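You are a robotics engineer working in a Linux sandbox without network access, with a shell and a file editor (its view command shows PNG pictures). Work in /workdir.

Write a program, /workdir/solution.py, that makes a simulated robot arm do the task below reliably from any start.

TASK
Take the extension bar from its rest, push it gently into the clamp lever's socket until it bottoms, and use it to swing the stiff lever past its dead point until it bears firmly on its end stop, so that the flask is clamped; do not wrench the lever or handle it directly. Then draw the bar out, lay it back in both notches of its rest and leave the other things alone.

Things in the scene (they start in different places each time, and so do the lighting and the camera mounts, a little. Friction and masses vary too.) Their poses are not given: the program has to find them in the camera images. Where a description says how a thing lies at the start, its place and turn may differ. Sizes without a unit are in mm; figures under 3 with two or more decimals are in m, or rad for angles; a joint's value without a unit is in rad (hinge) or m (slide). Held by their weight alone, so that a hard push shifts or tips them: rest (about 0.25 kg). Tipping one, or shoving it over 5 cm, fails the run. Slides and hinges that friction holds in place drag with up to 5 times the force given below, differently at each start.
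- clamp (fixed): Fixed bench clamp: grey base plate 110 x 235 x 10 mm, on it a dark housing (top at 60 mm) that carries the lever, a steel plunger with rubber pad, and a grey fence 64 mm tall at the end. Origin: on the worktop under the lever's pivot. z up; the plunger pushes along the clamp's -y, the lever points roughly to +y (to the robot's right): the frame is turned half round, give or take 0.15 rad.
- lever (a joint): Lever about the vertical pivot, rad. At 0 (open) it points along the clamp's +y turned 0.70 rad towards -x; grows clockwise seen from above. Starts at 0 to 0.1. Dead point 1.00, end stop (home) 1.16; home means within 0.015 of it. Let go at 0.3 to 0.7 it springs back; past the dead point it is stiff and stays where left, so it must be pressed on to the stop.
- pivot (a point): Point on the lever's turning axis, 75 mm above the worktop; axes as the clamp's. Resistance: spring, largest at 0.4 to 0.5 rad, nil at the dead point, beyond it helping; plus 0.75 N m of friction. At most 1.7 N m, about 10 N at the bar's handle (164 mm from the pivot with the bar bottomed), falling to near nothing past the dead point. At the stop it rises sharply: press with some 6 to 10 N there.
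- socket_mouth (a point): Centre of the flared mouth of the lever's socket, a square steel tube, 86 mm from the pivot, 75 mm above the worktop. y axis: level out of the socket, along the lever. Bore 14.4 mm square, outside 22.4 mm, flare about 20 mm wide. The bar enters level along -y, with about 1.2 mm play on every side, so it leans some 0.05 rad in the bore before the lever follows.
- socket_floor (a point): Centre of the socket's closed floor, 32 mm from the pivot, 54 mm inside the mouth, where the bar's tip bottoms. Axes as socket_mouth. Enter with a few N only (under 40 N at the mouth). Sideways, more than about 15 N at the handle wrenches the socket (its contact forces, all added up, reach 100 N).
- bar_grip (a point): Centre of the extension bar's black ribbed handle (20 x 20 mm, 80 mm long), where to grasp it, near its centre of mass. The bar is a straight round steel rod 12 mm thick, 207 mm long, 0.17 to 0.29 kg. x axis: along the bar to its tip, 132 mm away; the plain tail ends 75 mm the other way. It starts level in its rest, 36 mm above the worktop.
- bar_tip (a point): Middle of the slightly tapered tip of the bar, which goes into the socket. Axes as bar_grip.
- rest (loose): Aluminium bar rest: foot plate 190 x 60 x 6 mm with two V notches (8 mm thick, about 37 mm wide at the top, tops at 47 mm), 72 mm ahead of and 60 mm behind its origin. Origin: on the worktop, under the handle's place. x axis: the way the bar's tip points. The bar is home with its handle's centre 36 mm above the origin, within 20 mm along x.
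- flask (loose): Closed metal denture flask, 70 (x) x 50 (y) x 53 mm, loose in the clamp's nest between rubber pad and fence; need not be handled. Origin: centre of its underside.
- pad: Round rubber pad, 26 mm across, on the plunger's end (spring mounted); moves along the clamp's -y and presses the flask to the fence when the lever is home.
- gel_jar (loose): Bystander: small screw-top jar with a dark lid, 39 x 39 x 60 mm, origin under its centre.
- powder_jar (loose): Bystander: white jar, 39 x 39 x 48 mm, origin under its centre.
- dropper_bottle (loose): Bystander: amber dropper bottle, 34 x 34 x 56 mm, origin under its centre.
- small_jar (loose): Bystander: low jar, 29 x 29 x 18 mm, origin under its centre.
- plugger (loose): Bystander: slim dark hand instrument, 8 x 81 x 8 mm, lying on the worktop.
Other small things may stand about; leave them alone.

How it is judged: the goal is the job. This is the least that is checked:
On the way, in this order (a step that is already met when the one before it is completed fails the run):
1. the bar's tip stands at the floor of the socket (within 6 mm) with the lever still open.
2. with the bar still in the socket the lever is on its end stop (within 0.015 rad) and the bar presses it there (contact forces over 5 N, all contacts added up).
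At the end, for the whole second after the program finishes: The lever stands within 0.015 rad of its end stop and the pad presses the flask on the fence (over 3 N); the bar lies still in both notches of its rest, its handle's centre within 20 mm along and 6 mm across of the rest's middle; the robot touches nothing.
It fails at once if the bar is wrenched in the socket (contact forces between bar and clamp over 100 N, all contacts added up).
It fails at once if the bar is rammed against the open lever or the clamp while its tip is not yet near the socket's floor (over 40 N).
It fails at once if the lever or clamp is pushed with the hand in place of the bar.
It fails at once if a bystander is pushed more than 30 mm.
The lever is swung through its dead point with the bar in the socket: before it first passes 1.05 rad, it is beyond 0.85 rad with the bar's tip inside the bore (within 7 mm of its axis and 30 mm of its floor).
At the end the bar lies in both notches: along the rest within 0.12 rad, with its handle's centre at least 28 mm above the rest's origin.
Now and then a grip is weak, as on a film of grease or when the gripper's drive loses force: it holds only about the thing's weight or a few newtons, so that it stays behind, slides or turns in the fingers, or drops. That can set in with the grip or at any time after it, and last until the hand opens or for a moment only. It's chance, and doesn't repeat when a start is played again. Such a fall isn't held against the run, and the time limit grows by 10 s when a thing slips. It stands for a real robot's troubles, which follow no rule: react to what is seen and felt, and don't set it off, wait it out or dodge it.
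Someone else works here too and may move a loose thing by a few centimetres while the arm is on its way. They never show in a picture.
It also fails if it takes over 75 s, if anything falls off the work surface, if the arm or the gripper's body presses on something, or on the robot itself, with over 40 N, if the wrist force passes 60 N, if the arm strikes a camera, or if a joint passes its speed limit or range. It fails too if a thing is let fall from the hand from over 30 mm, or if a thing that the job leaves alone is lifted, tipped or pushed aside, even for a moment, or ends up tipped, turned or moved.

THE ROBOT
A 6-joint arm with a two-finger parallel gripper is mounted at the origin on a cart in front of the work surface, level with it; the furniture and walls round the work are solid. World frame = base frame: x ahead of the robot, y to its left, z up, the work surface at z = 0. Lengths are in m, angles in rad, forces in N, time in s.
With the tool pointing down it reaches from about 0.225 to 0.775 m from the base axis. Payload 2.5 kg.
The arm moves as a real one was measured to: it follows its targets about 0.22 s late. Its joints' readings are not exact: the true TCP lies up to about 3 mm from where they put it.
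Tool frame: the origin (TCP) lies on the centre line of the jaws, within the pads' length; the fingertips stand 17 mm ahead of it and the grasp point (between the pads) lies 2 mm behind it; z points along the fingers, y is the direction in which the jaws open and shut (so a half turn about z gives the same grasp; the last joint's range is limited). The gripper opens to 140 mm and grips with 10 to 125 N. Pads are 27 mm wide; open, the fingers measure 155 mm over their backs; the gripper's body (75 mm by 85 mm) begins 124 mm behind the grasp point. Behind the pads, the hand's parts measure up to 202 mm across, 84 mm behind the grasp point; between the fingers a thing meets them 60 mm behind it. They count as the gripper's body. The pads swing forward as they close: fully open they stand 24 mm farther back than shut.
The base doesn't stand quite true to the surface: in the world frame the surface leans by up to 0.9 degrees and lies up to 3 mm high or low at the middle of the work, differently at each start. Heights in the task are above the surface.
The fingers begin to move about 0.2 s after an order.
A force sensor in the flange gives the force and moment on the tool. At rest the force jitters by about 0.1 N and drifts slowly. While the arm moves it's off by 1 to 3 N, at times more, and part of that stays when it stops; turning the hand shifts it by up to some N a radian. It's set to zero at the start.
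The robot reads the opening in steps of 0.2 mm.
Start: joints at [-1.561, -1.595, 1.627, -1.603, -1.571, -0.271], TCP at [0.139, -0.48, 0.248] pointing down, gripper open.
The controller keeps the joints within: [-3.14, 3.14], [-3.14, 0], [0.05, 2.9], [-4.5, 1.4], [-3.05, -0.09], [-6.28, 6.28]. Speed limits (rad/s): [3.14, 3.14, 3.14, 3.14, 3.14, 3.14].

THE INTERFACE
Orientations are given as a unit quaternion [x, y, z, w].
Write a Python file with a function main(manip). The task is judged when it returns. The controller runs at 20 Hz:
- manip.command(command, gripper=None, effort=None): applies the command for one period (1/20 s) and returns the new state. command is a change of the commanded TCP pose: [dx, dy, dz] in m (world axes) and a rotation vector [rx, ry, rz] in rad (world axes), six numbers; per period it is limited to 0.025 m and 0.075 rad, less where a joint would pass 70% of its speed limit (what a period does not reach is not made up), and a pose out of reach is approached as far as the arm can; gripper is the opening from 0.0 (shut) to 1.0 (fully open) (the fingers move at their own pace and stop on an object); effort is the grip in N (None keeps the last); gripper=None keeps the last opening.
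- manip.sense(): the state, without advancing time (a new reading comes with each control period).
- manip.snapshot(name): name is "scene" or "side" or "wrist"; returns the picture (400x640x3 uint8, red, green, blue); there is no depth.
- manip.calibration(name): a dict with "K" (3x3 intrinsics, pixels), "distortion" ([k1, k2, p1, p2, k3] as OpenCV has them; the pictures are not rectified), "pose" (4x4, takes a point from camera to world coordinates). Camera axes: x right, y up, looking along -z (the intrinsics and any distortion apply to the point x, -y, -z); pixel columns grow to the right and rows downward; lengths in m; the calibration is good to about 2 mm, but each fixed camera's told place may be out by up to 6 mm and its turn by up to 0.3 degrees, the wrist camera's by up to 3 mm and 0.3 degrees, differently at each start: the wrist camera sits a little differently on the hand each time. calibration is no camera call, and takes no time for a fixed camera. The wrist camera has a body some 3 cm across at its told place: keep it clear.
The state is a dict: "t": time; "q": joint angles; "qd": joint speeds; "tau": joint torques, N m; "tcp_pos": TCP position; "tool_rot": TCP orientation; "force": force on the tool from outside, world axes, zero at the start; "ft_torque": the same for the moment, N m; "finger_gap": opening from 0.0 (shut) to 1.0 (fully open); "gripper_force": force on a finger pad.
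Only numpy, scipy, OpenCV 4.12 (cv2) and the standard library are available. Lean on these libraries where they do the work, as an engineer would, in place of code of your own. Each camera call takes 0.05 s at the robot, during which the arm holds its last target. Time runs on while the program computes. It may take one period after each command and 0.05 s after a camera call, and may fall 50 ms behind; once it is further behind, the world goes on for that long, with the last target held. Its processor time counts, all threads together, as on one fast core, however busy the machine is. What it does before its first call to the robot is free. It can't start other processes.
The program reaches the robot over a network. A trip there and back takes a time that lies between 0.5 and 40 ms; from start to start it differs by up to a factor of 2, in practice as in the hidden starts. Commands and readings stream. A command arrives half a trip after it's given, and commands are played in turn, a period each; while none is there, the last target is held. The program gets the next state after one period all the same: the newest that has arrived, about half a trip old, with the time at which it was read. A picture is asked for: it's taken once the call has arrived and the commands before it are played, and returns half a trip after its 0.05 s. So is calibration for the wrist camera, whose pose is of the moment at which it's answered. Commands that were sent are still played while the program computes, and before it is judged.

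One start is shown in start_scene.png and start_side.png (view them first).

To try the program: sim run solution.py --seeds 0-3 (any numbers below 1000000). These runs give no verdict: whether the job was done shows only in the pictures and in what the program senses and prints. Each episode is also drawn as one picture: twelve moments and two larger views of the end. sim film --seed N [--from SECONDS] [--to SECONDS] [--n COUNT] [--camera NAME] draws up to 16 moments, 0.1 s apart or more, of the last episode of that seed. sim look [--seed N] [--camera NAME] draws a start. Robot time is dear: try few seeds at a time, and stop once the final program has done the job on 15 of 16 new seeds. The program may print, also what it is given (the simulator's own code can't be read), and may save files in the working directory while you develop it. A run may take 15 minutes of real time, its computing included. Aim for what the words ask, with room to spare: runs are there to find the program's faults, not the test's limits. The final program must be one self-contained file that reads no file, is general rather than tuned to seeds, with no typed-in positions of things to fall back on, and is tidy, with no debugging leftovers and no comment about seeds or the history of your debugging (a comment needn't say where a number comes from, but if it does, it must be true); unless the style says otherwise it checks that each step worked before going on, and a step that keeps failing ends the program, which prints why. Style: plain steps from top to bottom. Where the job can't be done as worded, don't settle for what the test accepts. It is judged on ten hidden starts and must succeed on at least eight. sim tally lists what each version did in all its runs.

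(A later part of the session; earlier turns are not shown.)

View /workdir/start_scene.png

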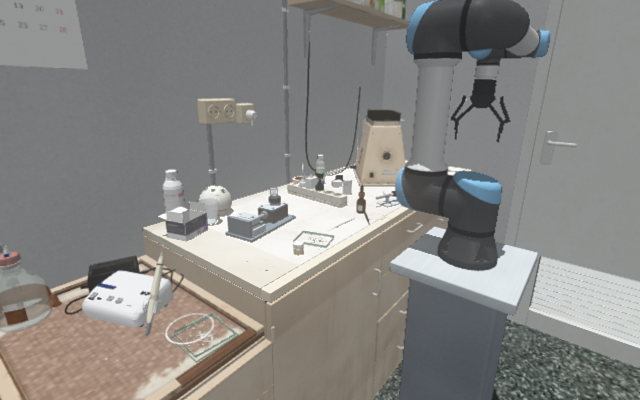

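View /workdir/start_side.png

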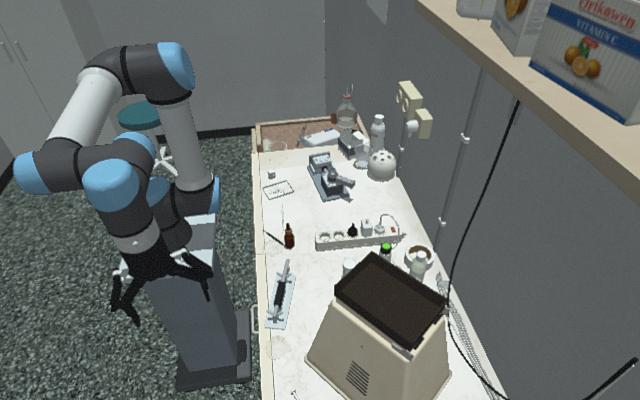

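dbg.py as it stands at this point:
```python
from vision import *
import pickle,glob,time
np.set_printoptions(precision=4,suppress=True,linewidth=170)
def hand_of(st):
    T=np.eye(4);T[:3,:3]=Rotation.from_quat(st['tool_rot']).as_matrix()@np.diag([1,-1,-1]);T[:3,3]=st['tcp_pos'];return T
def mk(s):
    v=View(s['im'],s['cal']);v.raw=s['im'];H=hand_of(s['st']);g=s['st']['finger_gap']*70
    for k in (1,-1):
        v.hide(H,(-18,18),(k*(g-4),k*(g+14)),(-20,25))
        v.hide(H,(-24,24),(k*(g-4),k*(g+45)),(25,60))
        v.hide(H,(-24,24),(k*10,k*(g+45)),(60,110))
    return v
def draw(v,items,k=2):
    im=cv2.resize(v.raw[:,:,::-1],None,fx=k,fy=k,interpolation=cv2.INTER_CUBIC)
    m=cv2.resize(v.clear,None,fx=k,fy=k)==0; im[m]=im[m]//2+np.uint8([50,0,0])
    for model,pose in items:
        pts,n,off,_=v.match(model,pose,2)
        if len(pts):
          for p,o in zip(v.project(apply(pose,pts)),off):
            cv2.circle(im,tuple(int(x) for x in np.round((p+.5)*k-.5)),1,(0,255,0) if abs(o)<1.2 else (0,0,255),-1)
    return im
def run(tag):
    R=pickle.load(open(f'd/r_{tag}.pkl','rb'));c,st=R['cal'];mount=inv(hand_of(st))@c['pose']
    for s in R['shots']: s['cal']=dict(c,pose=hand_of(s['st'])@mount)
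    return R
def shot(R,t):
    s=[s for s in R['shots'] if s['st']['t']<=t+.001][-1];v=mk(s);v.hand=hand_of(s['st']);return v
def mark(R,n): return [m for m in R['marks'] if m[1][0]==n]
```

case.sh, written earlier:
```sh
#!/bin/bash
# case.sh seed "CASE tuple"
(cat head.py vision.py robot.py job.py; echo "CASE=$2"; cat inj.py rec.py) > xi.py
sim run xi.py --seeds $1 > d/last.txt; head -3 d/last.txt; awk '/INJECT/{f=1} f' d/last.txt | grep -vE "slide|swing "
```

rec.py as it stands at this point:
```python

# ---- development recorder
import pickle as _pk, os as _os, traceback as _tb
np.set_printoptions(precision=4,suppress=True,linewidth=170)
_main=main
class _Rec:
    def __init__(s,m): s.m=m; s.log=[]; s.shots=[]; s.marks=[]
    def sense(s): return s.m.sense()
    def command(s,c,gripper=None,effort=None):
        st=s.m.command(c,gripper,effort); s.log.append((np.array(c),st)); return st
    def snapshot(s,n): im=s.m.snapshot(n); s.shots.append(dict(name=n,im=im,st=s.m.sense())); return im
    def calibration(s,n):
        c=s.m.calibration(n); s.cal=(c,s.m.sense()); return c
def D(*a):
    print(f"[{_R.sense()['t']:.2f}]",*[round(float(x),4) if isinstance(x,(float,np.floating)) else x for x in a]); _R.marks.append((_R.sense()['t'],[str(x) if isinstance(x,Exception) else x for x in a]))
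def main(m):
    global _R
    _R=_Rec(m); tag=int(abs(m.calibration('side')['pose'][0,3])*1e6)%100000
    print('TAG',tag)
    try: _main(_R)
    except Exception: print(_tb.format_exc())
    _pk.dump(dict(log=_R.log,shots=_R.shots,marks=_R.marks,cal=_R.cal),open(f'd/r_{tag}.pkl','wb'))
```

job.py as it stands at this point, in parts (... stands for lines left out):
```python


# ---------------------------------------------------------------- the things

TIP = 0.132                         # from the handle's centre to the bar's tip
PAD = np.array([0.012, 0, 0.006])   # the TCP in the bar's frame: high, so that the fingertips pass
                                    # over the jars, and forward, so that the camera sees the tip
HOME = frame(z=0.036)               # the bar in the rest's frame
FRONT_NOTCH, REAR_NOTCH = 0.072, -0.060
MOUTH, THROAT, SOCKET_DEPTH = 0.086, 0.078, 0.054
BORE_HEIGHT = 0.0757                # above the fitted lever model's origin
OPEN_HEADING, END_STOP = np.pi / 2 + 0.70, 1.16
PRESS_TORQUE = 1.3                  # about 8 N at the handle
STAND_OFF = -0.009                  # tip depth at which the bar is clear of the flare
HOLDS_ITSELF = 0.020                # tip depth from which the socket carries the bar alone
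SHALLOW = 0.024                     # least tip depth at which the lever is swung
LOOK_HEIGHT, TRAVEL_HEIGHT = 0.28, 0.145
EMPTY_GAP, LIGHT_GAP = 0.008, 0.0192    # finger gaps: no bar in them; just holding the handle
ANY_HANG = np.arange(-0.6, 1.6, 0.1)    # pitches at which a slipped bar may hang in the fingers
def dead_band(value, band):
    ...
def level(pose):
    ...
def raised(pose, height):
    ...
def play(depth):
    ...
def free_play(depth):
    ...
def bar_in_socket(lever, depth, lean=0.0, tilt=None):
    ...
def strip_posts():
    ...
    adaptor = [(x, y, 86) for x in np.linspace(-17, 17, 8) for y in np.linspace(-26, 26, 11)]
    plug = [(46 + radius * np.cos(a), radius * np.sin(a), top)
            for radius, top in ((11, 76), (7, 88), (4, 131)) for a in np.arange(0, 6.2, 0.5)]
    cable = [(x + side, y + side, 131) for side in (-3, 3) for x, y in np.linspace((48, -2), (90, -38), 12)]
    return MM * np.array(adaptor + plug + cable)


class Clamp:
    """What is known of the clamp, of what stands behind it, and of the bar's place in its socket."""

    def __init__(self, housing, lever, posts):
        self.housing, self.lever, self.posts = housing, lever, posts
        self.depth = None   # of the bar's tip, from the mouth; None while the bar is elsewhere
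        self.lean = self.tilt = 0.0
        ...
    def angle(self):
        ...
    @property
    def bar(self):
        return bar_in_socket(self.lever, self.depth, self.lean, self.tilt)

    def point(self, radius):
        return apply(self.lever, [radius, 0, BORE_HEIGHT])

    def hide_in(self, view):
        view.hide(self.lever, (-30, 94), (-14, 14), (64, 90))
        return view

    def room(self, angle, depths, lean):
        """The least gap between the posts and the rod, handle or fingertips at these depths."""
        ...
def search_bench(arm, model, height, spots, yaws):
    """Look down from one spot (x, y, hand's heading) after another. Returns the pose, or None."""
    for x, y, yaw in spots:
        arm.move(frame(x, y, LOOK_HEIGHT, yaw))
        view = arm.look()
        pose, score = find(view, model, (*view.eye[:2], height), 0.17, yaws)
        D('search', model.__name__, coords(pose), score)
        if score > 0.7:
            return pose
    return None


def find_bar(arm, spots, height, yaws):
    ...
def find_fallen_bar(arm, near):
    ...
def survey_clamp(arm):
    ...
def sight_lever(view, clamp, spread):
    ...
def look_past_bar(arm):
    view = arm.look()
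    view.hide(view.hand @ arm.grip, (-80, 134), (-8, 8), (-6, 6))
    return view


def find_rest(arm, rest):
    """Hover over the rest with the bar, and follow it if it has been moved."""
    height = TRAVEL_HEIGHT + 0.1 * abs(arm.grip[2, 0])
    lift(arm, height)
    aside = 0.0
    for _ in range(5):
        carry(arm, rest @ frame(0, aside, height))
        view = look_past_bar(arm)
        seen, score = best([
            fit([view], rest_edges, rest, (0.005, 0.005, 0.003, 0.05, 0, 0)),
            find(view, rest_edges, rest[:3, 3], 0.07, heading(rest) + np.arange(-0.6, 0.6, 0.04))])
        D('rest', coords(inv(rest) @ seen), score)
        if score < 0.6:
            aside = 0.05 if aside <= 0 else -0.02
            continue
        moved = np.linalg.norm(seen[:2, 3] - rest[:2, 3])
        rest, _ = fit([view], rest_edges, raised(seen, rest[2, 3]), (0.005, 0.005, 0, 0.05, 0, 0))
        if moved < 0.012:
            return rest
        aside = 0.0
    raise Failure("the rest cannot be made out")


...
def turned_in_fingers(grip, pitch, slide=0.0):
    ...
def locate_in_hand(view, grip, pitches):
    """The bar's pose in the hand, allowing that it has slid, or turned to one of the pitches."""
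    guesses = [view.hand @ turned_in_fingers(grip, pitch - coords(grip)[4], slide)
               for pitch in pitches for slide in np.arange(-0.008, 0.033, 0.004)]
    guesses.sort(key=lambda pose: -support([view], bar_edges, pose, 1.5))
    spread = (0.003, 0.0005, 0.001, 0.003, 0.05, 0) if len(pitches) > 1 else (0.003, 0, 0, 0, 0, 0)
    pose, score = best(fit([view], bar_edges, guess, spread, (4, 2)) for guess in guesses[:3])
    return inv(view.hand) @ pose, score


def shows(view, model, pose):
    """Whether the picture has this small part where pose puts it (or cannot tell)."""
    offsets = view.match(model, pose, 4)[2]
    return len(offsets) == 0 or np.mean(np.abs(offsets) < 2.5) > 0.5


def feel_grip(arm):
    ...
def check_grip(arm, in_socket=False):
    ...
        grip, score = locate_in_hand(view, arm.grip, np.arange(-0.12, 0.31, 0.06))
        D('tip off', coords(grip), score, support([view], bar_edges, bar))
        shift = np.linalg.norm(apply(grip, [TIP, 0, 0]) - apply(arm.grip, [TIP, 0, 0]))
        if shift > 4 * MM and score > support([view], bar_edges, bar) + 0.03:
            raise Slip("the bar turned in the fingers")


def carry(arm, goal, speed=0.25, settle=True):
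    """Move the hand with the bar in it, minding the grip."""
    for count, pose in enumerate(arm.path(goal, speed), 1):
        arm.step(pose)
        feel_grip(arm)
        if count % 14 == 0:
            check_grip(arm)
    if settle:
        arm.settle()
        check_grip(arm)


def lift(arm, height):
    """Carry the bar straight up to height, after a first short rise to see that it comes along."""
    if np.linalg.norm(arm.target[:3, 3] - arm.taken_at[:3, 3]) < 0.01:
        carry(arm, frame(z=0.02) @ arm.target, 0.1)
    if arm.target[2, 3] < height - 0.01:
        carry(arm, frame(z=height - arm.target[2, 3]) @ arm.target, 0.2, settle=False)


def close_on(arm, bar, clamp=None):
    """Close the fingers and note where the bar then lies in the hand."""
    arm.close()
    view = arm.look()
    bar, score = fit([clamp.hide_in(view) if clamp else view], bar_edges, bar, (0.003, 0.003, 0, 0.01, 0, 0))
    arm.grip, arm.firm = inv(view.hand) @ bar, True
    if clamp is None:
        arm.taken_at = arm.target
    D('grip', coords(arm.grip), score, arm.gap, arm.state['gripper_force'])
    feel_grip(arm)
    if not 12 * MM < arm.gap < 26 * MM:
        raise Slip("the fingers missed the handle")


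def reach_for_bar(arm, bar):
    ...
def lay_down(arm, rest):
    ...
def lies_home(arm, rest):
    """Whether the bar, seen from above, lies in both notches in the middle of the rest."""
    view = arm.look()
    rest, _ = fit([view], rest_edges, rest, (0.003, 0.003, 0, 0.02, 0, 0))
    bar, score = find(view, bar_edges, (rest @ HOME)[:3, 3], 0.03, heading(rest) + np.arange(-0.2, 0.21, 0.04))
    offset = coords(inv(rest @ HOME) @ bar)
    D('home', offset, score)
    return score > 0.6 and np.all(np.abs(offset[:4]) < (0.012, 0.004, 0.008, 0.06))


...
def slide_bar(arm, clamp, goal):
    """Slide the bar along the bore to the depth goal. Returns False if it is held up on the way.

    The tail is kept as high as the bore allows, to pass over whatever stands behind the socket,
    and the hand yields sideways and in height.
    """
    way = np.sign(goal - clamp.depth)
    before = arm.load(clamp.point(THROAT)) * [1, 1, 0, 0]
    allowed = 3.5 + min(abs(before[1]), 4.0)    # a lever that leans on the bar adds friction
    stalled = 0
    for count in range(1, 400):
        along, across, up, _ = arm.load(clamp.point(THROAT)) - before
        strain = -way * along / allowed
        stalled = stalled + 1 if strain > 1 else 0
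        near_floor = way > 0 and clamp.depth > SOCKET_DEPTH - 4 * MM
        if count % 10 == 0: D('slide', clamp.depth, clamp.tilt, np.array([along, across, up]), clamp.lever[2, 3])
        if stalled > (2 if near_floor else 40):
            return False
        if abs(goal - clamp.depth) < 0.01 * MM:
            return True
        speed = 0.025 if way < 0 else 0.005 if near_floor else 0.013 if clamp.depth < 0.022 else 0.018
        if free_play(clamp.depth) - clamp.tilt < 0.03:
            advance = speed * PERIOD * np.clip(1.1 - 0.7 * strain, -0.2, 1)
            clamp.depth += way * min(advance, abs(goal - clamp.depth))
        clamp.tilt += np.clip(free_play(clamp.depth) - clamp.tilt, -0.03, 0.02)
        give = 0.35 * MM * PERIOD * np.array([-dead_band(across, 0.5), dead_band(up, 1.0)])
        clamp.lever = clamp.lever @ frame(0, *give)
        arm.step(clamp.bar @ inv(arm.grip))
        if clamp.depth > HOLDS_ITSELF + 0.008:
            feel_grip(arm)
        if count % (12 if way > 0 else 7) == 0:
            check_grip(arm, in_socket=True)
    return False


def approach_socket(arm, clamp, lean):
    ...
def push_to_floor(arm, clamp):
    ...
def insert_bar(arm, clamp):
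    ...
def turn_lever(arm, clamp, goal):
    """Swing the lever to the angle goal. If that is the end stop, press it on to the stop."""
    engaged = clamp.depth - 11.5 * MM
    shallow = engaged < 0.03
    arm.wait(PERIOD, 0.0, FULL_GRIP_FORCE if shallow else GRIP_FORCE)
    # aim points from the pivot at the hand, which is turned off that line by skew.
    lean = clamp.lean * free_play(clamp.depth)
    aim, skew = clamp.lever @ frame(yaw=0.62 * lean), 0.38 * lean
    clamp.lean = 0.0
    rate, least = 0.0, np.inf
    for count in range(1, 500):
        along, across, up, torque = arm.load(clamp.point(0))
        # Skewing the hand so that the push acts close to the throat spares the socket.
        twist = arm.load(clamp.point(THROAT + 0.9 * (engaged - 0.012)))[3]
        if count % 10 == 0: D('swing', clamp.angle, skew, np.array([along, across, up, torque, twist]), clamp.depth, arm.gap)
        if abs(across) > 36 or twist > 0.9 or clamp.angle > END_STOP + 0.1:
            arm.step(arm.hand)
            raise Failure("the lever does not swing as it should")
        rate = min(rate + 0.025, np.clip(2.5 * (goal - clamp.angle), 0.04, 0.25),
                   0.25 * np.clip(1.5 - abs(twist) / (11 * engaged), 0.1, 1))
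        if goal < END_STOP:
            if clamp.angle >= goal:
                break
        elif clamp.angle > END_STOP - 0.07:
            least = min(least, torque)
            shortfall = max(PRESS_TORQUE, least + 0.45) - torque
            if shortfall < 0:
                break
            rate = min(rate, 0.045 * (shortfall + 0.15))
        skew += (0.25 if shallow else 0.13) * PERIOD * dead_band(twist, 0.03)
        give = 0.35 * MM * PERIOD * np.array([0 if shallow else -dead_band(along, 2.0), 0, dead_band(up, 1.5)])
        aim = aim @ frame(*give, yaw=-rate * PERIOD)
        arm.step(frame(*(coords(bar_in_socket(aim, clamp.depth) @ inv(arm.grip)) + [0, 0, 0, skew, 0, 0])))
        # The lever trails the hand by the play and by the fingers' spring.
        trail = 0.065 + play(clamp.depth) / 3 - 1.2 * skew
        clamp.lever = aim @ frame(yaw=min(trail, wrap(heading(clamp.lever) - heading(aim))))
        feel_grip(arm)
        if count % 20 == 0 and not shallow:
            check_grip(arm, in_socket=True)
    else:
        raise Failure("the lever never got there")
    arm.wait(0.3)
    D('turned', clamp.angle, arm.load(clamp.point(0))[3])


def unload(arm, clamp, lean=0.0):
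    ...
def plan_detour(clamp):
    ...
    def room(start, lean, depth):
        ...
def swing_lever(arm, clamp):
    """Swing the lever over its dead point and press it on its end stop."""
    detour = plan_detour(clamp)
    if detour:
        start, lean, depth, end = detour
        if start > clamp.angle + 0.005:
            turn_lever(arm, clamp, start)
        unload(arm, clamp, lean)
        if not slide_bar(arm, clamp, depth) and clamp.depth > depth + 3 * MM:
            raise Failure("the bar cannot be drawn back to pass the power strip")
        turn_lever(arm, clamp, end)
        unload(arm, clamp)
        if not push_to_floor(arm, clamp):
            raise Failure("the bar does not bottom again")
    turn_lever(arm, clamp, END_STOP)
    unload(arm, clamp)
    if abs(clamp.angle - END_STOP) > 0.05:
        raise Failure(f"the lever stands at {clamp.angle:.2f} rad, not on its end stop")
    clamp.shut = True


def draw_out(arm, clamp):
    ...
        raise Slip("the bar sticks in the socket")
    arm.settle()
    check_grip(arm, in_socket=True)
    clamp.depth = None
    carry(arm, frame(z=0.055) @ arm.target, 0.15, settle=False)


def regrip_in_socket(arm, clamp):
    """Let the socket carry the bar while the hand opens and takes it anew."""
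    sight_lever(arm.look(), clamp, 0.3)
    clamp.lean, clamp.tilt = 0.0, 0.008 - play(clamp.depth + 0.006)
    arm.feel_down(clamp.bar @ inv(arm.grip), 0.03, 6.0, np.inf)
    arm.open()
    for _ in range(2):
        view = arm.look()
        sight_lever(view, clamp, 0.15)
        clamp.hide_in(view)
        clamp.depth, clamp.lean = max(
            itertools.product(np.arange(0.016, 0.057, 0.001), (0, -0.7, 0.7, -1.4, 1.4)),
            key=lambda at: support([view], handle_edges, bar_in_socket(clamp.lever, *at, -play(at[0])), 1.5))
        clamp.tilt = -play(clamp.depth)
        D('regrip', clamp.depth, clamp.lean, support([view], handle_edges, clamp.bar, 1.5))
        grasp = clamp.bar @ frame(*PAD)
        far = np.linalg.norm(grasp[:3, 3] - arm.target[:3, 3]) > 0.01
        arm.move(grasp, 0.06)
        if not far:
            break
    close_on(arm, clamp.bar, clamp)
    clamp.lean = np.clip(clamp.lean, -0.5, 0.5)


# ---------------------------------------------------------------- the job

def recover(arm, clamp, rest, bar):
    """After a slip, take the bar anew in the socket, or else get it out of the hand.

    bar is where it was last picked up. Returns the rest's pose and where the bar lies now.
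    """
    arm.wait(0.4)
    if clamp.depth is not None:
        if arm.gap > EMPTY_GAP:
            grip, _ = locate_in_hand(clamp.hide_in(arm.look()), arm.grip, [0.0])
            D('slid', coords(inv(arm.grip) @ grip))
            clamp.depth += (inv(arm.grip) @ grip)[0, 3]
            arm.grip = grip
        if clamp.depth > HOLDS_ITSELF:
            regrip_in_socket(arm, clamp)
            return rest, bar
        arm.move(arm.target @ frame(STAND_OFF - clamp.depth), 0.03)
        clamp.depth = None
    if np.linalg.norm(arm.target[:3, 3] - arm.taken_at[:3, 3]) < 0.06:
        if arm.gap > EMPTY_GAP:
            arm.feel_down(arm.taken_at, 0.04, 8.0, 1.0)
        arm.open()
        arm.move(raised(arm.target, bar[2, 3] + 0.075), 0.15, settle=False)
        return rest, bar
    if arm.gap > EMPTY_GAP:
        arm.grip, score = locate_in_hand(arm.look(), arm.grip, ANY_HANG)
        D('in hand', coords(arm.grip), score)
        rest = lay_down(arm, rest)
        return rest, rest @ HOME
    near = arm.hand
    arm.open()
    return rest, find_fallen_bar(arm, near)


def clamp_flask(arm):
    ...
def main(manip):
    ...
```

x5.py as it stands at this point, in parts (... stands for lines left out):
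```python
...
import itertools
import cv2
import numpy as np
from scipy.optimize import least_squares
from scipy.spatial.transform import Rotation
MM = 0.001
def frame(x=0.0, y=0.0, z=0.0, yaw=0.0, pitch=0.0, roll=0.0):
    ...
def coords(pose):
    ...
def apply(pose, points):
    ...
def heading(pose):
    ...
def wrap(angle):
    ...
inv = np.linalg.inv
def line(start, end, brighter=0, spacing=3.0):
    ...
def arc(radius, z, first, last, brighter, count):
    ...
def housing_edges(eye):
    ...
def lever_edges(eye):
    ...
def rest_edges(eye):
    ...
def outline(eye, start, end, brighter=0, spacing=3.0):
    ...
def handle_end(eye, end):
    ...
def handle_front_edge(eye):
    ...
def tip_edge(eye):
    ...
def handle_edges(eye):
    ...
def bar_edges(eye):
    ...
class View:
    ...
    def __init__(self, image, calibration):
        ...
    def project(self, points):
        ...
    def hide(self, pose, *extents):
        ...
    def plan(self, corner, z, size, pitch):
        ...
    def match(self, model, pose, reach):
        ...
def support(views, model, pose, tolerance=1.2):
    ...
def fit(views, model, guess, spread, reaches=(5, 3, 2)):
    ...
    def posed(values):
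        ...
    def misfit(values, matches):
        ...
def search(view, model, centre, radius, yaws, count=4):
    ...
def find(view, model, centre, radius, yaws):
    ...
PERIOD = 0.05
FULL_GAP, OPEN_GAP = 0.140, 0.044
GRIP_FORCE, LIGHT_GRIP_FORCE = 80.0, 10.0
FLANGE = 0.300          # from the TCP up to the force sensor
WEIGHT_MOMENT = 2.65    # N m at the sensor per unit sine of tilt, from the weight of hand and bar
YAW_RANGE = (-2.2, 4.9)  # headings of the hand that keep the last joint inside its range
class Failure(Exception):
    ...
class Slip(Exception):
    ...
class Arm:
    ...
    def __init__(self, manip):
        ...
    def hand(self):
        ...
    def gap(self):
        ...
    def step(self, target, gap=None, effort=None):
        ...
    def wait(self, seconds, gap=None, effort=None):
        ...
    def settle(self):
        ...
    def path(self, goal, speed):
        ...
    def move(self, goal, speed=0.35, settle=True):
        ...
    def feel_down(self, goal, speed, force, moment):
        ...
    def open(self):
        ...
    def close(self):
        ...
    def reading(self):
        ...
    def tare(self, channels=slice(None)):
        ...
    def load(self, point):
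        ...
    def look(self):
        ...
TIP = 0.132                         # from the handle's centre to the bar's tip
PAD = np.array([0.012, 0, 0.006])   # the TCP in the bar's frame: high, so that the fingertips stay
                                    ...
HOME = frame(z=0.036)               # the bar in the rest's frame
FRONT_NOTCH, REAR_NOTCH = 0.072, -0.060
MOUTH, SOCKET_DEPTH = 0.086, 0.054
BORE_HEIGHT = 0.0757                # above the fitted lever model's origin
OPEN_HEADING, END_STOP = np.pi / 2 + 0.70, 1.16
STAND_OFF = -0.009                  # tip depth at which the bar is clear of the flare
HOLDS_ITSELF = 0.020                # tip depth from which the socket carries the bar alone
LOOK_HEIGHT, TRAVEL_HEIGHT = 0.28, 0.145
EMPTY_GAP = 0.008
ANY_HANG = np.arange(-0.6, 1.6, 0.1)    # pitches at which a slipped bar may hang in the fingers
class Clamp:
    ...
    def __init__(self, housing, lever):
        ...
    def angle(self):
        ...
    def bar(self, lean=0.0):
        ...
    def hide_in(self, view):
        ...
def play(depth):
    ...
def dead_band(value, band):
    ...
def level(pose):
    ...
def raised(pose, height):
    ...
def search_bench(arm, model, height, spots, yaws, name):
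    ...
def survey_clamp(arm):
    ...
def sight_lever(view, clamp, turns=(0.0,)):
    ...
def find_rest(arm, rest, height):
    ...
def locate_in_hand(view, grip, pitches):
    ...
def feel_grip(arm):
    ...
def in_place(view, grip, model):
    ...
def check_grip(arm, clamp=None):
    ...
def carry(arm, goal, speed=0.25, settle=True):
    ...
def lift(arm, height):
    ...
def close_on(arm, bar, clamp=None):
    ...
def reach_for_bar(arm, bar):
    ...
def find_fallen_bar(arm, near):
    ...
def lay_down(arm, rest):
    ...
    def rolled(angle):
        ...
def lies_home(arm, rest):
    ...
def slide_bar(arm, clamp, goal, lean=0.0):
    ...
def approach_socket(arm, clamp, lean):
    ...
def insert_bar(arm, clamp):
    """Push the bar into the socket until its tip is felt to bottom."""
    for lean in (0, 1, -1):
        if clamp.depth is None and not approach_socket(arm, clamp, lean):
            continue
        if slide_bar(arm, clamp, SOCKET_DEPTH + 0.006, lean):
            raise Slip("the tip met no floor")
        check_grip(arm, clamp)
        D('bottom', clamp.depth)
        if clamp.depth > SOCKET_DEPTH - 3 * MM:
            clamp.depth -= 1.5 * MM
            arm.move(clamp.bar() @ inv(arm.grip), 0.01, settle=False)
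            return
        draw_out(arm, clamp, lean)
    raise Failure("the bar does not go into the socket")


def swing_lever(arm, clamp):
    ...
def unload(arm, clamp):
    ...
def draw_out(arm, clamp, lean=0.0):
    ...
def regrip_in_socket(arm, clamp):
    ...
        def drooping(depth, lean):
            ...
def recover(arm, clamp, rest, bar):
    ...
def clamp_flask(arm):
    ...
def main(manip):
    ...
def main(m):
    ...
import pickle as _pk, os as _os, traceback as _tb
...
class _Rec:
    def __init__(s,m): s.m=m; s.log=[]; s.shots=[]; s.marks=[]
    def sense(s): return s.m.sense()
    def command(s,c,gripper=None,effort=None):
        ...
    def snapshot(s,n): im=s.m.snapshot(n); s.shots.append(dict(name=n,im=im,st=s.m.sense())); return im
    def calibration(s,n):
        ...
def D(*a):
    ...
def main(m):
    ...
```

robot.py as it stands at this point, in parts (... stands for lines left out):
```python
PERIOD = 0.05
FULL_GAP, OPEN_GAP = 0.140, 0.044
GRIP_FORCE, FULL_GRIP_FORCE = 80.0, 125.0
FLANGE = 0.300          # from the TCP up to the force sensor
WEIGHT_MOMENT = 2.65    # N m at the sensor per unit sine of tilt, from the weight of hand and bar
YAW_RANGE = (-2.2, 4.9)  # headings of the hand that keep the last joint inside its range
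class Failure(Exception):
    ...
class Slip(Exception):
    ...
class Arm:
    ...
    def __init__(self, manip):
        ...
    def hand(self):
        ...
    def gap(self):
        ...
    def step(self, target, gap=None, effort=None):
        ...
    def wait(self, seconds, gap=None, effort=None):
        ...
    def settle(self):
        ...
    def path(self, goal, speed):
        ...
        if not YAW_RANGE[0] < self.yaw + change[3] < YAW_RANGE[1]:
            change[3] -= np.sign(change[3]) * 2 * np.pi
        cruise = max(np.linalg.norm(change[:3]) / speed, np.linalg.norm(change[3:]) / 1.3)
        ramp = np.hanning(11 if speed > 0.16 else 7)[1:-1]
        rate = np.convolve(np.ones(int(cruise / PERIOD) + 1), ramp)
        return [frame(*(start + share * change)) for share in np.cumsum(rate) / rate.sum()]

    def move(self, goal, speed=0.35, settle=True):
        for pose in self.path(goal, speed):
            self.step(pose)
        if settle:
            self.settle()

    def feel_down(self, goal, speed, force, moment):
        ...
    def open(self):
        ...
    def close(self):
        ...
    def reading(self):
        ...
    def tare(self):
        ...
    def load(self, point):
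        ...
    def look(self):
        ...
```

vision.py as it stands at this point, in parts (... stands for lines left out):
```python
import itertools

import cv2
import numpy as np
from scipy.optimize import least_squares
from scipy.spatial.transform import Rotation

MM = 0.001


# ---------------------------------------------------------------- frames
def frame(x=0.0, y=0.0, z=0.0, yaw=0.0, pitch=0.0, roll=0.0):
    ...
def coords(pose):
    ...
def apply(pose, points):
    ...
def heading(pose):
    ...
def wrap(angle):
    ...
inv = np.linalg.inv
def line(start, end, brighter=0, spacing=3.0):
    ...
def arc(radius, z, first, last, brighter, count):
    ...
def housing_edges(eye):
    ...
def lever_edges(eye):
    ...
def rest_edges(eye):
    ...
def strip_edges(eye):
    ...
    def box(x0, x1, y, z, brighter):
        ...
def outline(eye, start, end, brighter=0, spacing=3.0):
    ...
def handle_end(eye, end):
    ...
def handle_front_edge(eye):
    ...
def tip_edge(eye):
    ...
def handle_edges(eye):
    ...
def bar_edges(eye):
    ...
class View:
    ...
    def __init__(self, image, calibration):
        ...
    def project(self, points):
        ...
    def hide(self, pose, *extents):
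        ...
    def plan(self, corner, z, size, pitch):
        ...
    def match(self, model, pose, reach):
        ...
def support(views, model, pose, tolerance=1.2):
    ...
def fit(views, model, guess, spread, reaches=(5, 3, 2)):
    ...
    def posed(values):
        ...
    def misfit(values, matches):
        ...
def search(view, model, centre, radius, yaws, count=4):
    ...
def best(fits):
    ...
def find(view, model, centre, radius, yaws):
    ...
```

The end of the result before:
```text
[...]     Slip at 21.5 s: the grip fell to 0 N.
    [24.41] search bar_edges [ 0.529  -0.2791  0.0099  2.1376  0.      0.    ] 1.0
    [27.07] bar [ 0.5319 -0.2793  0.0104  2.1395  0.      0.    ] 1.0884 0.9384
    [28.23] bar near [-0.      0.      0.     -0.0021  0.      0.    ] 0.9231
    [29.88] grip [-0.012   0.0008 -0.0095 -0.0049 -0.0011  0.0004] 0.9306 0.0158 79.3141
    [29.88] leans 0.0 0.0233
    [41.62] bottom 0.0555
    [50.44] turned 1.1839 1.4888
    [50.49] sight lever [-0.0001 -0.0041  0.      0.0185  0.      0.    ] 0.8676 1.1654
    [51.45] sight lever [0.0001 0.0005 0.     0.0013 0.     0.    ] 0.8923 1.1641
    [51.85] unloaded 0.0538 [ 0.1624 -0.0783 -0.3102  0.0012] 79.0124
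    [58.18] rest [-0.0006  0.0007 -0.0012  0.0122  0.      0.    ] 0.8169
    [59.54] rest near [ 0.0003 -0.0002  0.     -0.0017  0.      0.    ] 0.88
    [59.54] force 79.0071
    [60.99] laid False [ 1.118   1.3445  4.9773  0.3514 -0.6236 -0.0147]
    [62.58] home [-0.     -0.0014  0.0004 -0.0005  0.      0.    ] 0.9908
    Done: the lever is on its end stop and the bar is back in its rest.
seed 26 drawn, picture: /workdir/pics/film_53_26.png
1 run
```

```bash
cd /workdir; ls -t d/r_*.pkl | head -3; cat > pm.py <<'E'
from dbg import *
import sys
R=run(sys.argv[1])
for t,a in R['marks']:
    if float(sys.argv[2])<=t<=float(sys.argv[3]): print(round(t,2),*[round(float(x),4) if isinstance(x,float) else x for x in a])
E
T=$(ls -t d/r_*.pkl | sed -n 2p | grep -oE '[0-9]+'); python3 pm.py $T 28 43; sim run --help >/dev/null; (cat head.py vision.py robot.py job.py; echo "CASE=('draw_out',0.0,'grease',.0203)"; cat inj.py; sed 's/^    try: _main(_R)/    try: _main(_R)/' rec.py) > /dev/null; cat head.py vision.py robot.py job.py rec.py > x4.py; sim run x4.py --seeds 25 | grep -v slide
```

View /workdir/pics/film_52_25.png

```text
d/r_111.pkl
d/r_6221.pkl
d/r_91180.pkl
28.18 slide 0.0446 0.0506 [ 0.0099 -0.069  -0.3763] 0.0037
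28.73 slide 0.0516 0.0378 [ 0.295  -0.0833 -1.1125] 0.0037
29.28 slide 0.0541 0.0343 [ 0.1729 -0.0412 -0.736 ] 0.0037
29.69 bottom 0.0553
30.54 swing 0.0577 0.0 [-1.4346 -3.5447 -0.8085  0.3168 -0.0528] 0.0538 0.0163
31.04 swing 0.1473 -0.0065 [ -1.0777 -15.7078  -3.661    1.6073  -0.0384] 0.0538 0.0163
31.59 swing 0.273 -0.0059 [  1.3038 -17.5256  -3.4562   1.9246   0.0763] 0.0538 0.0163
32.04 INJECT ('turn_lever', 2.0, 'weak', 0.0199)
32.09 swing 0.4012 -0.0032 [  3.6035 -19.6324  -3.2837   2.1376   0.0579] 0.0538 0.0163
32.74 slid [ 0.      0.      0.     -0.      0.0007  0.    ]
32.85 sight lever [-0.0014 -0.      0.     -0.0127  0.      0.    ] 1.0 0.4518
34.05 sight lever [-0.      0.0003  0.     -0.0034  0.      0.    ] 1.0 0.4551
34.19 regrip 0.053 0 0.8
35.34 grip [-0.0115  0.002  -0.0063 -0.0028 -0.0004  0.001 ] 0.5 0.0161 80.5701
35.39 leans 0.25 0.0056
35.84 slide 0.0543 0.0341 [-0.6322  1.8989  0.1221] 0.0029
36.3 bottom 0.0553
37.15 swing 0.4551 0.0 [-2.2228 -5.0139 -1.1163  0.47   -0.0534] 0.0538 0.0161
37.65 swing 0.5491 -0.0028 [ -0.0016 -20.5314  -4.9336   2.2051   0.047 ] 0.0538 0.0161
38.2 swing 0.6742 -0.0027 [  2.7269 -20.3103  -3.5124   2.124   -0.0213] 0.0538 0.0161
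38.7 swing 0.7974 -0.0042 [  4.3655 -18.5994  -2.0837   1.9069  -0.0656] 0.0538 0.0161
39.26 swing 0.9164 -0.0092 [  4.9323 -15.1965  -1.4243   1.5141  -0.1073] 0.0538 0.0161
39.76 swing 1.0345 -0.015 [  4.9959 -11.049   -1.1049   1.0715  -0.1193] 0.0538 0.0161
40.31 swing 1.1009 -0.0213 [ 5.2563 -8.0148 -0.9268  0.777  -0.1199] 0.0538 0.0161
40.76 turned 1.1033 1.7648
40.81 sight lever [-0.0011  0.001   0.     -0.0537  0.      0.    ] 1.0 1.157
41.76 sight lever [0.0003 0.0001 0.     0.0023 0.     0.    ] 1.0 1.1547
42.01 unloaded 0.0531 [-0.2643 -0.3465  0.8217  0.016 ] 80.2899
42.52 slide 0.0428 0.0548 [1.4414 0.3313 0.0072] 0.0016
seed 25: ran (61.44 s, 1.02 s of it while the program computed)
  peaks (forces smoothed over 0.04 s; joint_speed as a share of its limit): {'wrist_N': 26.01, 'joint_speed': 0.39}
  printed:
    TAG 96936
    [2.17] search bar_edges [ 0.4138 -0.2264  0.0381  1.4896  0.      0.    ] 0.881
    [4.54] search strip_edges [ 0.6615 -0.1323 -0.0022 -0.0266  0.      0.    ] 0.9327
    [6.53] search housing_edges [ 0.5777  0.12    0.0025 -3.0254  0.      0.    ] 1.0
    [9.57] lever [ 0.5803  0.117   0.0007 -0.7652  0.      0.    ] 0.9714 0.0068
    [13.82] bar [ 0.4142 -0.2322  0.0392  1.4907  0.      0.    ] 1.0338 0.8838
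    [14.83] bar near [-0.0001 -0.      0.     -0.0008  0.      0.    ] 0.9615
    [16.48] grip [-0.0124  0.0018 -0.0065  0.002  -0.0007  0.0008] 0.9167 0.0163 79.8411
    [16.48] leans 0.0 0.05
    [28.44] bottom 0.0551
    [28.98] detour 0.0068 0.3668 0.5268 0.0068 0 0.024 0.6068 0.0063
    [29.02] sight lever [ 0.0003  0.0007  0.     -0.0142  0.      0.    ] 0.9385 0.0209
    [29.68] sight lever [ 0.0001 -0.0001  0.      0.0008  0.      0.    ] 0.9846 0.0202
    [29.93] unloaded 0.054 [-0.8555  0.1743 -0.8824 -0.0118] 78.7533
    [32.05] swing 0.0202 0.0 [ 0.7393 -2.175  -0.5239  0.1789  0.007 ] 0.024 0.0138
    [32.55] swing 0.0519 0.0081 [  0.1263 -15.494   -1.3421   1.3314   0.1209] 0.024 0.0138
    [33.05] swing 0.1403 0.0199 [  1.0491 -18.8472  -2.5386   1.6044   0.1266] 0.024 0.0138
    [33.55] swing 0.2311 0.0313 [  1.4733 -21.5819  -2.2262   1.8156   0.1222] 0.024 0.0138
    [34.05] swing 0.3191 0.0432 [  2.0468 -23.9305  -2.1037   1.9956   0.1192] 0.024 0.0138
    [34.55] swing 0.4082 0.0549 [  2.5879 -25.7566  -1.811    2.1256   0.1106] 0.024 0.0138
    [35.05] swing 0.5062 0.0652 [  3.1634 -27.1578  -1.4886   2.2187   0.1028] 0.024 0.0138
    [35.55] swing 0.6042 0.0732 [  4.4867 -27.5176  -1.9009   2.2031   0.0715] 0.024 0.0138
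    [36.05] swing 0.6383 0.076 [  4.96   -27.5031  -1.6346   2.1748   0.0389] 0.024 0.0138
    [36.55] turned 0.6469 2.1594
    [36.60] sight lever [-0.0004 -0.0026  0.      0.0222  0.      0.    ] 0.64 0.6247
    [37.45] sight lever [-0.0002  0.0004  0.     -0.0016  0.      0.    ] 0.54 0.6263
    [37.70] unloaded 0.0239 [-0.4578  2.1159  3.5266 -0.1536] 129.1176
    [40.73] bottom 0.0558
    [41.58] swing 0.6263 0.0009 [-1.595  -0.6802 -0.8436  0.0472 -0.0208] 0.0543 0.0138
    [42.08] swing 0.7309 0.0063 [  0.779  -17.1603  -5.3876   1.9737   0.1594] 0.0543 0.0138
    [42.62] swing 0.8585 0.0084 [  0.3383 -16.36    -1.9062   1.7386   0.0094] 0.0543 0.0138
    [43.12] swing 0.9835 0.0084 [ -0.1202 -12.9485   0.0012   1.3594  -0.0088] 0.0543 0.0138
    [43.67] swing 1.0925 0.0078 [-0.3101 -9.316   1.0978  0.9133 -0.0707] 0.0543 0.0138
    [44.17] swing 1.1041 0.0053 [-0.1338 -7.5085  1.9784  0.7578 -0.0371] 0.0543 0.0138
    [44.73] swing 1.1201 0.0053 [-0.0692 -6.9504  1.8237  0.7116 -0.0245] 0.0543 0.0138
    [45.23] swing 1.1372 0.0051 [ 0.0717 -6.5102  1.4209  0.651  -0.0389] 0.0543 0.0138
    [45.78] swing 1.1554 0.005 [-0.1413 -5.9893  1.7856  0.6082 -0.0259] 0.0543 0.0138
    [46.48] turned 1.1668 1.5065
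    [46.54] sight lever [-0.0013 -0.003   0.      0.0121  0.      0.    ] 0.8615 1.1548
    [47.54] sight lever [ 0.0003 -0.0005  0.      0.0185  0.      0.    ] 0.9692 1.1363
    [48.19] unloaded 0.0533 [-0.8372  0.0145  1.1679  0.0217] 128.8982
    [55.48] rest [0.0011 0.001  0.004  0.0062 0.     0.    ] 0.6479
    [56.85] rest near [ 0.0002 -0.0002  0.     -0.0041  0.      0.    ] 0.6447
    [56.85] force 128.6634
    [58.35] laid False [-0.4307  1.4045  7.6182  0.24    0.6418 -0.0536]
    [60.05] home [-0.0011  0.0019 -0.0048 -0.0299  0.      0.    ] 0.9459
    Done: the lever is on its end stop and the bar is back in its rest.
seed 25 drawn, picture: /workdir/pics/film_54_25.png
1 run
```

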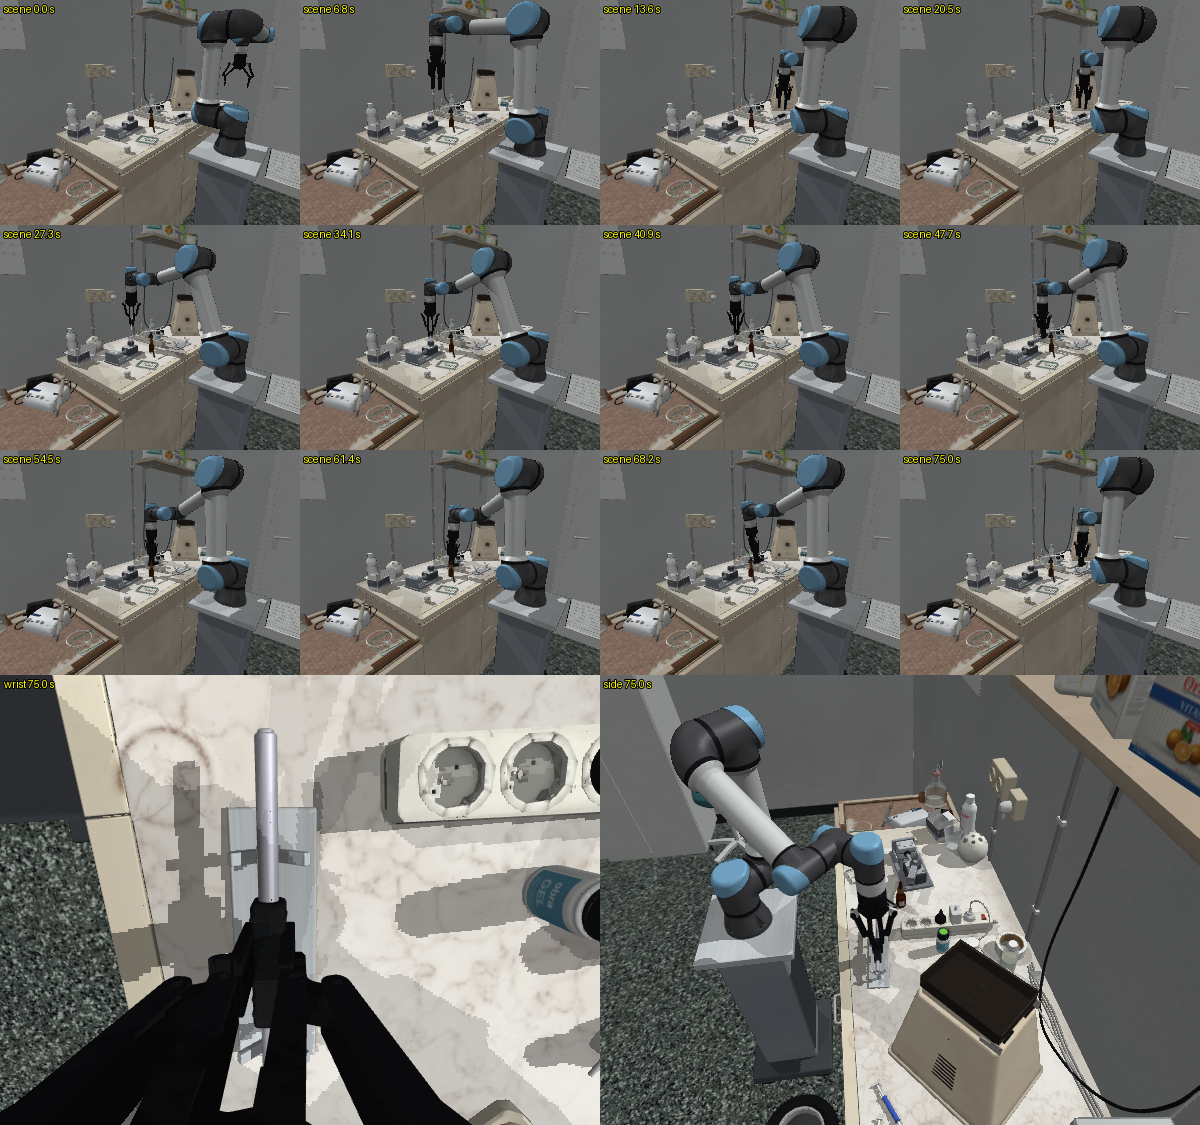

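```bash
cd /workdir; python3 - <<'E'
s=open('job.py').read()
def rep(a,b):
    global s
    assert a in s,a
    s=s.replace(a,b)
# handle position from the brightness profile
rep('''def shows(view''','''def handle_shift(view, bar, depth):
    """How far the bar has slid along its axis from the pose bar, at which its tip is at depth.

    The handle's front end is where the darkest stretch short of the socket gives way to the rod.
    """
    x = np.arange(0.008, TIP - depth - 0.005, 0.25 * MM)
    points = np.array([(along, across * MM, 5.6 * MM) for along in x for across in (-2, 0, 2)])
    pixels = np.float32(view.project(apply(bar, points))).reshape(-1, 3, 2)
    grey = cv2.remap(view.image, pixels, None, cv2.INTER_LINEAR, borderMode=cv2.BORDER_REPLICATE).mean((1, 2))
    darkness = uniform_filter1d((grey - grey.min() + 12) ** -0.5, 8)
    return x[5 + np.argmax(darkness[:-10] - darkness[10:])] - HANDLE_FRONT


def shows(view''')
rep("TIP = 0.132                         # from the handle's centre to the bar's tip","TIP, HANDLE_FRONT = 0.132, 0.040    # along the bar from the handle's centre")
rep('''    spread = (0.003, 0.0005, 0.001, 0.003, 0.05, 0) if len(pitches) > 1 else (0.003, 0, 0, 0, 0, 0)
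''','''    spread = (0.003, 0.0005, 0.001, 0.003, 0.05, 0)
''')
a=s.index("def regrip_in_socket");b=s.index("# ---------------------------------------------------------------- the job")
s=s[:a]+'''def regrip_in_socket(arm, clamp):
    """Let the socket carry the bar, which then droops, while the hand opens and takes it anew."""
    grip = frame(-PAD[0], arm.grip[1, 3], -PAD[2], heading(arm.grip))
    sight_lever(arm.look(), clamp, 0.18)
    clamp.lean, clamp.tilt = 0.0, 0.008 - play(clamp.depth + 0.006)
    arm.feel_down(clamp.bar @ inv(arm.grip), 0.03, 6.0, np.inf)
    arm.open()
    view = arm.look()
    sight_lever(view, clamp, 0.12)
    clamp.depth = min(clamp.depth + handle_shift(view, clamp.bar, clamp.depth), SOCKET_DEPTH + MM)
    clamp.tilt = -play(clamp.depth)
    arm.move(clamp.bar @ inv(grip), 0.06)
    arm.close()
    view = arm.look()
    arm.grip, arm.firm = grip @ frame(handle_shift(view, view.hand @ grip, clamp.depth)), True
    D('regrip', clamp.depth, coords(arm.grip), arm.gap)
    feel_grip(arm)


'''+s[b:]
rep('''            grip, _ = locate_in_hand(clamp.hide_in(arm.look()), arm.grip, [0.0])
            D('slid', coords(inv(arm.grip) @ grip))
            clamp.depth += (inv(arm.grip) @ grip)[0, 3]
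            arm.grip = grip
''','''            view = arm.look()
            slid = handle_shift(view, view.hand @ arm.grip, clamp.depth)
            D('slid', slid, clamp.depth)
            clamp.depth += slid
            arm.grip = arm.grip @ frame(slid)
''')
rep("def close_on(arm, bar, clamp=None):","def close_on(arm, bar):")
rep("fit([clamp.hide_in(view) if clamp else view], bar_edges","fit([view], bar_edges")
rep('''    arm.grip, arm.firm = inv(view.hand) @ bar, True
    if clamp is None:
        arm.taken_at = arm.target''','''    arm.grip, arm.firm, arm.taken_at = inv(view.hand) @ bar, True, arm.target''')
a=s.index("    def hide_in");b=s.index("    def room");s=s[:a]+s[b:]
# swing
rep('''        skew += (0.25 if shallow else 0.13) * PERIOD * dead_band(twist, 0.03)
''','''        skew += 0.13 * PERIOD * dead_band(twist, 0.03)
        if shallow:
            # Keep ahead of the fingers' give, so that only the throat bears and the tip stays free.
            skew += PERIOD * np.clip(4 * (0.004 * abs(across) - skew), 0, 0.15)
''')
rep("trail = 0.065 + play(clamp.depth) / 3 - 1.2 * skew","trail = 0.13 - 1.2 * skew if shallow else 0.085")
rep("np.clip(2.5 * (goal - clamp.angle), 0.04, 0.25)","np.clip(2.5 * (goal - 0.01 - clamp.angle), 0.04, 0.25)")
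rep("clamp.angle > END_STOP - 0.07","clamp.angle > END_STOP - 0.06")
rep('''            turn_lever(arm, clamp, start)
        unload(arm, clamp, lean)
''','''            turn_lever(arm, clamp, start)
            unload(arm, clamp, lean)
        else:
            clamp.lean = lean
            arm.move(clamp.bar @ inv(arm.grip), 0.04)
''')
# time
rep("clamp.depth > SOCKET_DEPTH - 4 * MM","clamp.depth > SOCKET_DEPTH - 3 * MM")
rep("0.025 if way < 0 else 0.005 if near_floor else 0.013 if clamp.depth < 0.022 else 0.018","0.028 if way < 0 else 0.005 if near_floor else 0.016 if clamp.depth < 0.022 else 0.020")
rep("def carry(arm, goal, speed=0.25,","def carry(arm, goal, speed=0.3,")
rep("        if score < 0.6:\n            aside","        if score < 0.52:\n            aside")
rep("(0.012, 0.004, 0.008, 0.06)","(0.015, 0.005, 0.010, 0.08)")
open('job.py','w').write(s)
s=open('robot.py').read()
rep("def move(self, goal, speed=0.35,","def move(self, goal, speed=0.45,")
open('robot.py','w').write(s)
s=open('vision.py').read()
rep("from scipy.optimize","from scipy.ndimage import uniform_filter1d\nfrom scipy.optimize")
open('vision.py','w').write(s)
E
cat > t10.py <<'E'
from dbg import *
src=open('job.py').read();exec(src[:src.index('class Clamp')]);a=src.index('def handle_shift');exec(src[a:src.index('def shows')])
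for f in sorted(glob.glob('d/r_*.pkl')):
    R=run(f[4:-4]);g=mark(R,'grip');b=mark(R,'bottom')
    if not g or not b: continue
    t0,m=[x for x in g if x[0]<b[0][0]][-1];G=frame(*m[1]);o=[]
    for s in R['shots']:
        t=s['st']['t']
        if t0<t<b[0][0]+8 and .012<s['st']['finger_gap']*.14<.018:
            v=shot(R,t);o.append(handle_shift(v,v.hand@G,.054)*1e3)
    print(f,len(o),np.round([min(o),np.median(o),max(o)],2))
E
python3 t10.py
cat > turn.py <<'E'
_co=close_on;_n=[0]
def close_on(arm,bar):
    _n[0]+=1
    if _n[0]>1: return _co(arm,bar)
    D('INJECT turn');H=arm.target;P=frame(z=-.006)
    arm.move(H@P@frame(pitch=-.33)@inv(P)@frame(z=.002),.1);arm.close();arm.move(frame(z=.07)@arm.target,.15);arm.move(frame(z=.09)@H,.15)
    arm.grip,arm.firm,arm.taken_at=inv(H)@bar,True,H
E
cat head.py vision.py robot.py job.py turn.py rec.py > xt.py; sim run xt.py --seeds 12 | grep -vE "slide|swing |search"; ./case.sh 25 "('draw_out',0.0,'grease',.0203)"; T=$(ls -t d/r_*.pkl | head -1 | grep -oE '[0-9]+'); python3 pm.py $T 24 42 | grep -v slide
```

```text
d/r_111.pkl 22 [-0.75 -0.5  -0.5 ]
d/r_13380.pkl 21 [-0.5  -0.5  -0.25]
d/r_14661.pkl 18 [-0.5  -0.25 -0.25]
d/r_19393.pkl 21 [-0.25  0.    0.25]
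d/r_3546.pkl 21 [-0.5 -0.5 -0.5]
d/r_6221.pkl 21 [-0.5 -0.5  0.5]
d/r_76076.pkl 22 [-0.75 -0.5  -0.5 ]
d/r_78565.pkl 21 [-0.5  -0.25 -0.25]
d/r_82956.pkl 20 [-0.5  -0.25 -0.25]
d/r_90265.pkl 20 [-0.5  -0.25  0.  ]
d/r_91180.pkl 10 [-0.5  -0.25  0.  ]
d/r_92893.pkl 17 [-0.25 -0.25  0.  ]
d/r_95680.pkl 20 [-0.5  -0.5  -0.25]
d/r_9588.pkl 20 [-0.25 -0.25  0.  ]
d/r_96936.pkl 21 [-0.75 -0.5  -0.25]
seed 12: ran (65.64 s, 1.61 s of it while the program computed)
  peaks (forces smoothed over 0.04 s; joint_speed as a share of its limit): {'wrist_N': 19.35, 'joint_speed': 0.33}
  printed:
    TAG 96636
    [9.48] lever [ 0.5608  0.2624  0.0034 -0.6975  0.      0.    ] 0.9469 0.0678
    [13.74] bar [ 0.394  -0.2963  0.0405  1.34    0.      0.    ] 1.1153 0.9653
    [14.75] bar near [-0.0001  0.      0.     -0.002   0.      0.    ] 0.9519
    [15.85] INJECT turn
    [19.80] leans 0.0 0.05
    Slip at 20.6 s: the bar slid in the fingers.
    [21.26] in hand [-0.0122  0.0003 -0.0047 -0.0064  0.2733 -0.0019] 0.8889
    [23.49] rest [ 0.0037  0.0008 -0.0168  0.0048  0.      0.    ] 0.9487
    [23.78] in hand [-0.0129  0.0005 -0.006  -0.0038  0.3192 -0.0013] 0.9315
    [25.14] rest near [ 0.0003 -0.0001  0.     -0.005   0.      0.    ] 0.7042
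    [26.59] force 13.6883
    [27.39] laid True [ 3.2855 -1.094   0.8619 -0.2177  0.197  -0.077 ]
    [31.09] bar [ 0.3953 -0.2918  0.0405  1.3333  0.      0.    ] 1.1153 0.9653
    [32.10] bar near [-0.      0.      0.     -0.0029  0.      0.    ] 0.9423
    [33.75] grip [-0.012   0.0007 -0.0064 -0.003  -0.0004  0.0009] 0.8472 0.016 80.2281
    [33.75] leans 0.0 0.05
    [45.20] bottom 0.0555
    [52.02] turned 1.1385 1.5248
    [52.07] sight lever [ 0.0001 -0.0008  0.     -0.0174  0.      0.    ] 0.8923 1.1559
    [53.08] sight lever [ 0.0001  0.0005  0.     -0.0034  0.      0.    ] 0.8923 1.1593
    [53.48] unloaded 0.054 [ 0.272   0.1733  0.6202 -0.0224] 79.828
    [59.73] rest [ 0.0013 -0.     -0.0158  0.0179  0.      0.    ] 0.9315
    [61.09] rest near [ 0.0001 -0.0011  0.      0.0118  0.      0.    ] 0.8143
    [61.09] force 79.7247
    [62.54] laid True [ 3.905   0.7153  0.492   0.1019 -0.0411 -0.1493]
    [64.27] home [ 0.0001  0.0005 -0.0003 -0.0205  0.      0.    ] 0.9727
    Done: the lever is on its end stop and the bar is back in its rest.
seed 12 drawn, picture: /workdir/pics/film_55_12.png
1 run
seed 25: ran (60.58 s, 1.15 s of it while the program computed)
  peaks (forces smoothed over 0.04 s; joint_speed as a share of its limit): {'wrist_N': 31.4, 'joint_speed': 0.41}
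  printed:
    [45.05] INJECT ('draw_out', 0.0, 'grease', 0.0203)
    [45.40] true force 0.0 0.0203
    Slip at 45.5 s: the bar slid in the fingers.
    [45.91] slid 0.0073 0.044
    [45.97] sight lever [ 0.0001 -0.0002  0.      0.0033  0.      0.    ] 0.9474 1.1396
    [46.07] true force 0.0 0.0203
    [46.57] true force 0.1151 0.0203
    [47.07] sight lever [-0.0003  0.      0.     -0.0019  0.      0.    ] 0.9298 1.1416
    [48.27] regrip 0.0497 [-0.012   0.0017 -0.006   0.0027  0.      0.    ] 0.0161
    [54.77] rest [0.0014 0.001  0.0024 0.0082 0.     0.    ] 0.6761
    [56.14] rest near [ 0.0002 -0.0002  0.     -0.0033  0.      0.    ] 0.64
    [56.14] force 80.4576
    [57.54] laid False [-2.06    3.4776 12.0548  0.241   0.8347 -0.0324]
    [59.18] home [ 0.0015  0.0011 -0.0002 -0.0055  0.      0.    ] 0.955
    Done: the lever is on its end stop and the bar is back in its rest.
seed 25 drawn, picture: /workdir/pics/film_56_25.png
1 run
26.6 bottom 0.0549
27.19 detour 0.0069 0.3569 0.5269 0.0069 0 0.024 0.6069 0.0064
29.26 swing 0.0069 0.0036 [ 0.6193 -1.9302 -0.2429  0.1747  0.0222] 0.024 0.0138
29.76 swing 0.0905 0.0502 [  0.3793 -17.3428  -0.8213   1.4429   0.0828] 0.024 0.0138
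30.26 swing 0.2537 0.0836 [  2.0138 -24.3817  -1.6923   1.8651  -0.0246] 0.024 0.0138
30.76 swing 0.4063 0.1076 [  3.5517 -29.5394  -1.5469   2.1722  -0.0791] 0.024 0.0138
31.26 swing 0.5194 0.1224 [  5.245  -32.3991  -1.592    2.3062  -0.1308] 0.024 0.0138
31.76 swing 0.5733 0.1278 [  6.5902 -33.1283  -2.0629   2.3058  -0.1729] 0.024 0.0138
32.26 swing 0.594 0.1284 [  6.9354 -33.1486  -1.4217   2.2888  -0.1948] 0.024 0.0138
32.76 swing 0.6135 0.1282 [  7.0879 -32.8585  -1.1413   2.2761  -0.1802] 0.024 0.0138
33.26 swing 0.6341 0.1275 [  7.7175 -32.6551  -1.9457   2.2738  -0.1609] 0.024 0.0138
33.91 turned 0.6472 2.2516
33.96 sight lever [-0.0001 -0.001   0.      0.0132  0.      0.    ] 0.62 0.634
34.92 sight lever [-0.0006 -0.0005  0.      0.0121  0.      0.    ] 0.6 0.6219
35.47 unloaded 0.0238 [ 0.0282  1.9884  3.2984 -0.14  ] 128.5592
38.23 bottom 0.0556
39.08 swing 0.6219 0.0004 [-1.5483 -0.4366  0.2346  0.034  -0.0083] 0.0541 0.0138
39.58 swing 0.7182 0.0048 [  0.7297 -17.5676  -4.5722   2.019    0.1655] 0.0541 0.0138
40.13 swing 0.8432 0.0067 [  0.9495 -16.4856  -1.9816   1.7568   0.0158] 0.0541 0.0138
40.63 swing 0.9682 0.0067 [  1.0613 -13.1941  -0.6887   1.3817  -0.0131] 0.0541 0.0138
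41.19 swing 1.0868 0.0057 [ 0.949  -9.4923  0.6563  0.9407 -0.0646] 0.0541 0.0138
41.69 swing 1.1138 0.0032 [ 0.9824 -7.1747  1.9663  0.7139 -0.0534] 0.0541 0.0138
```

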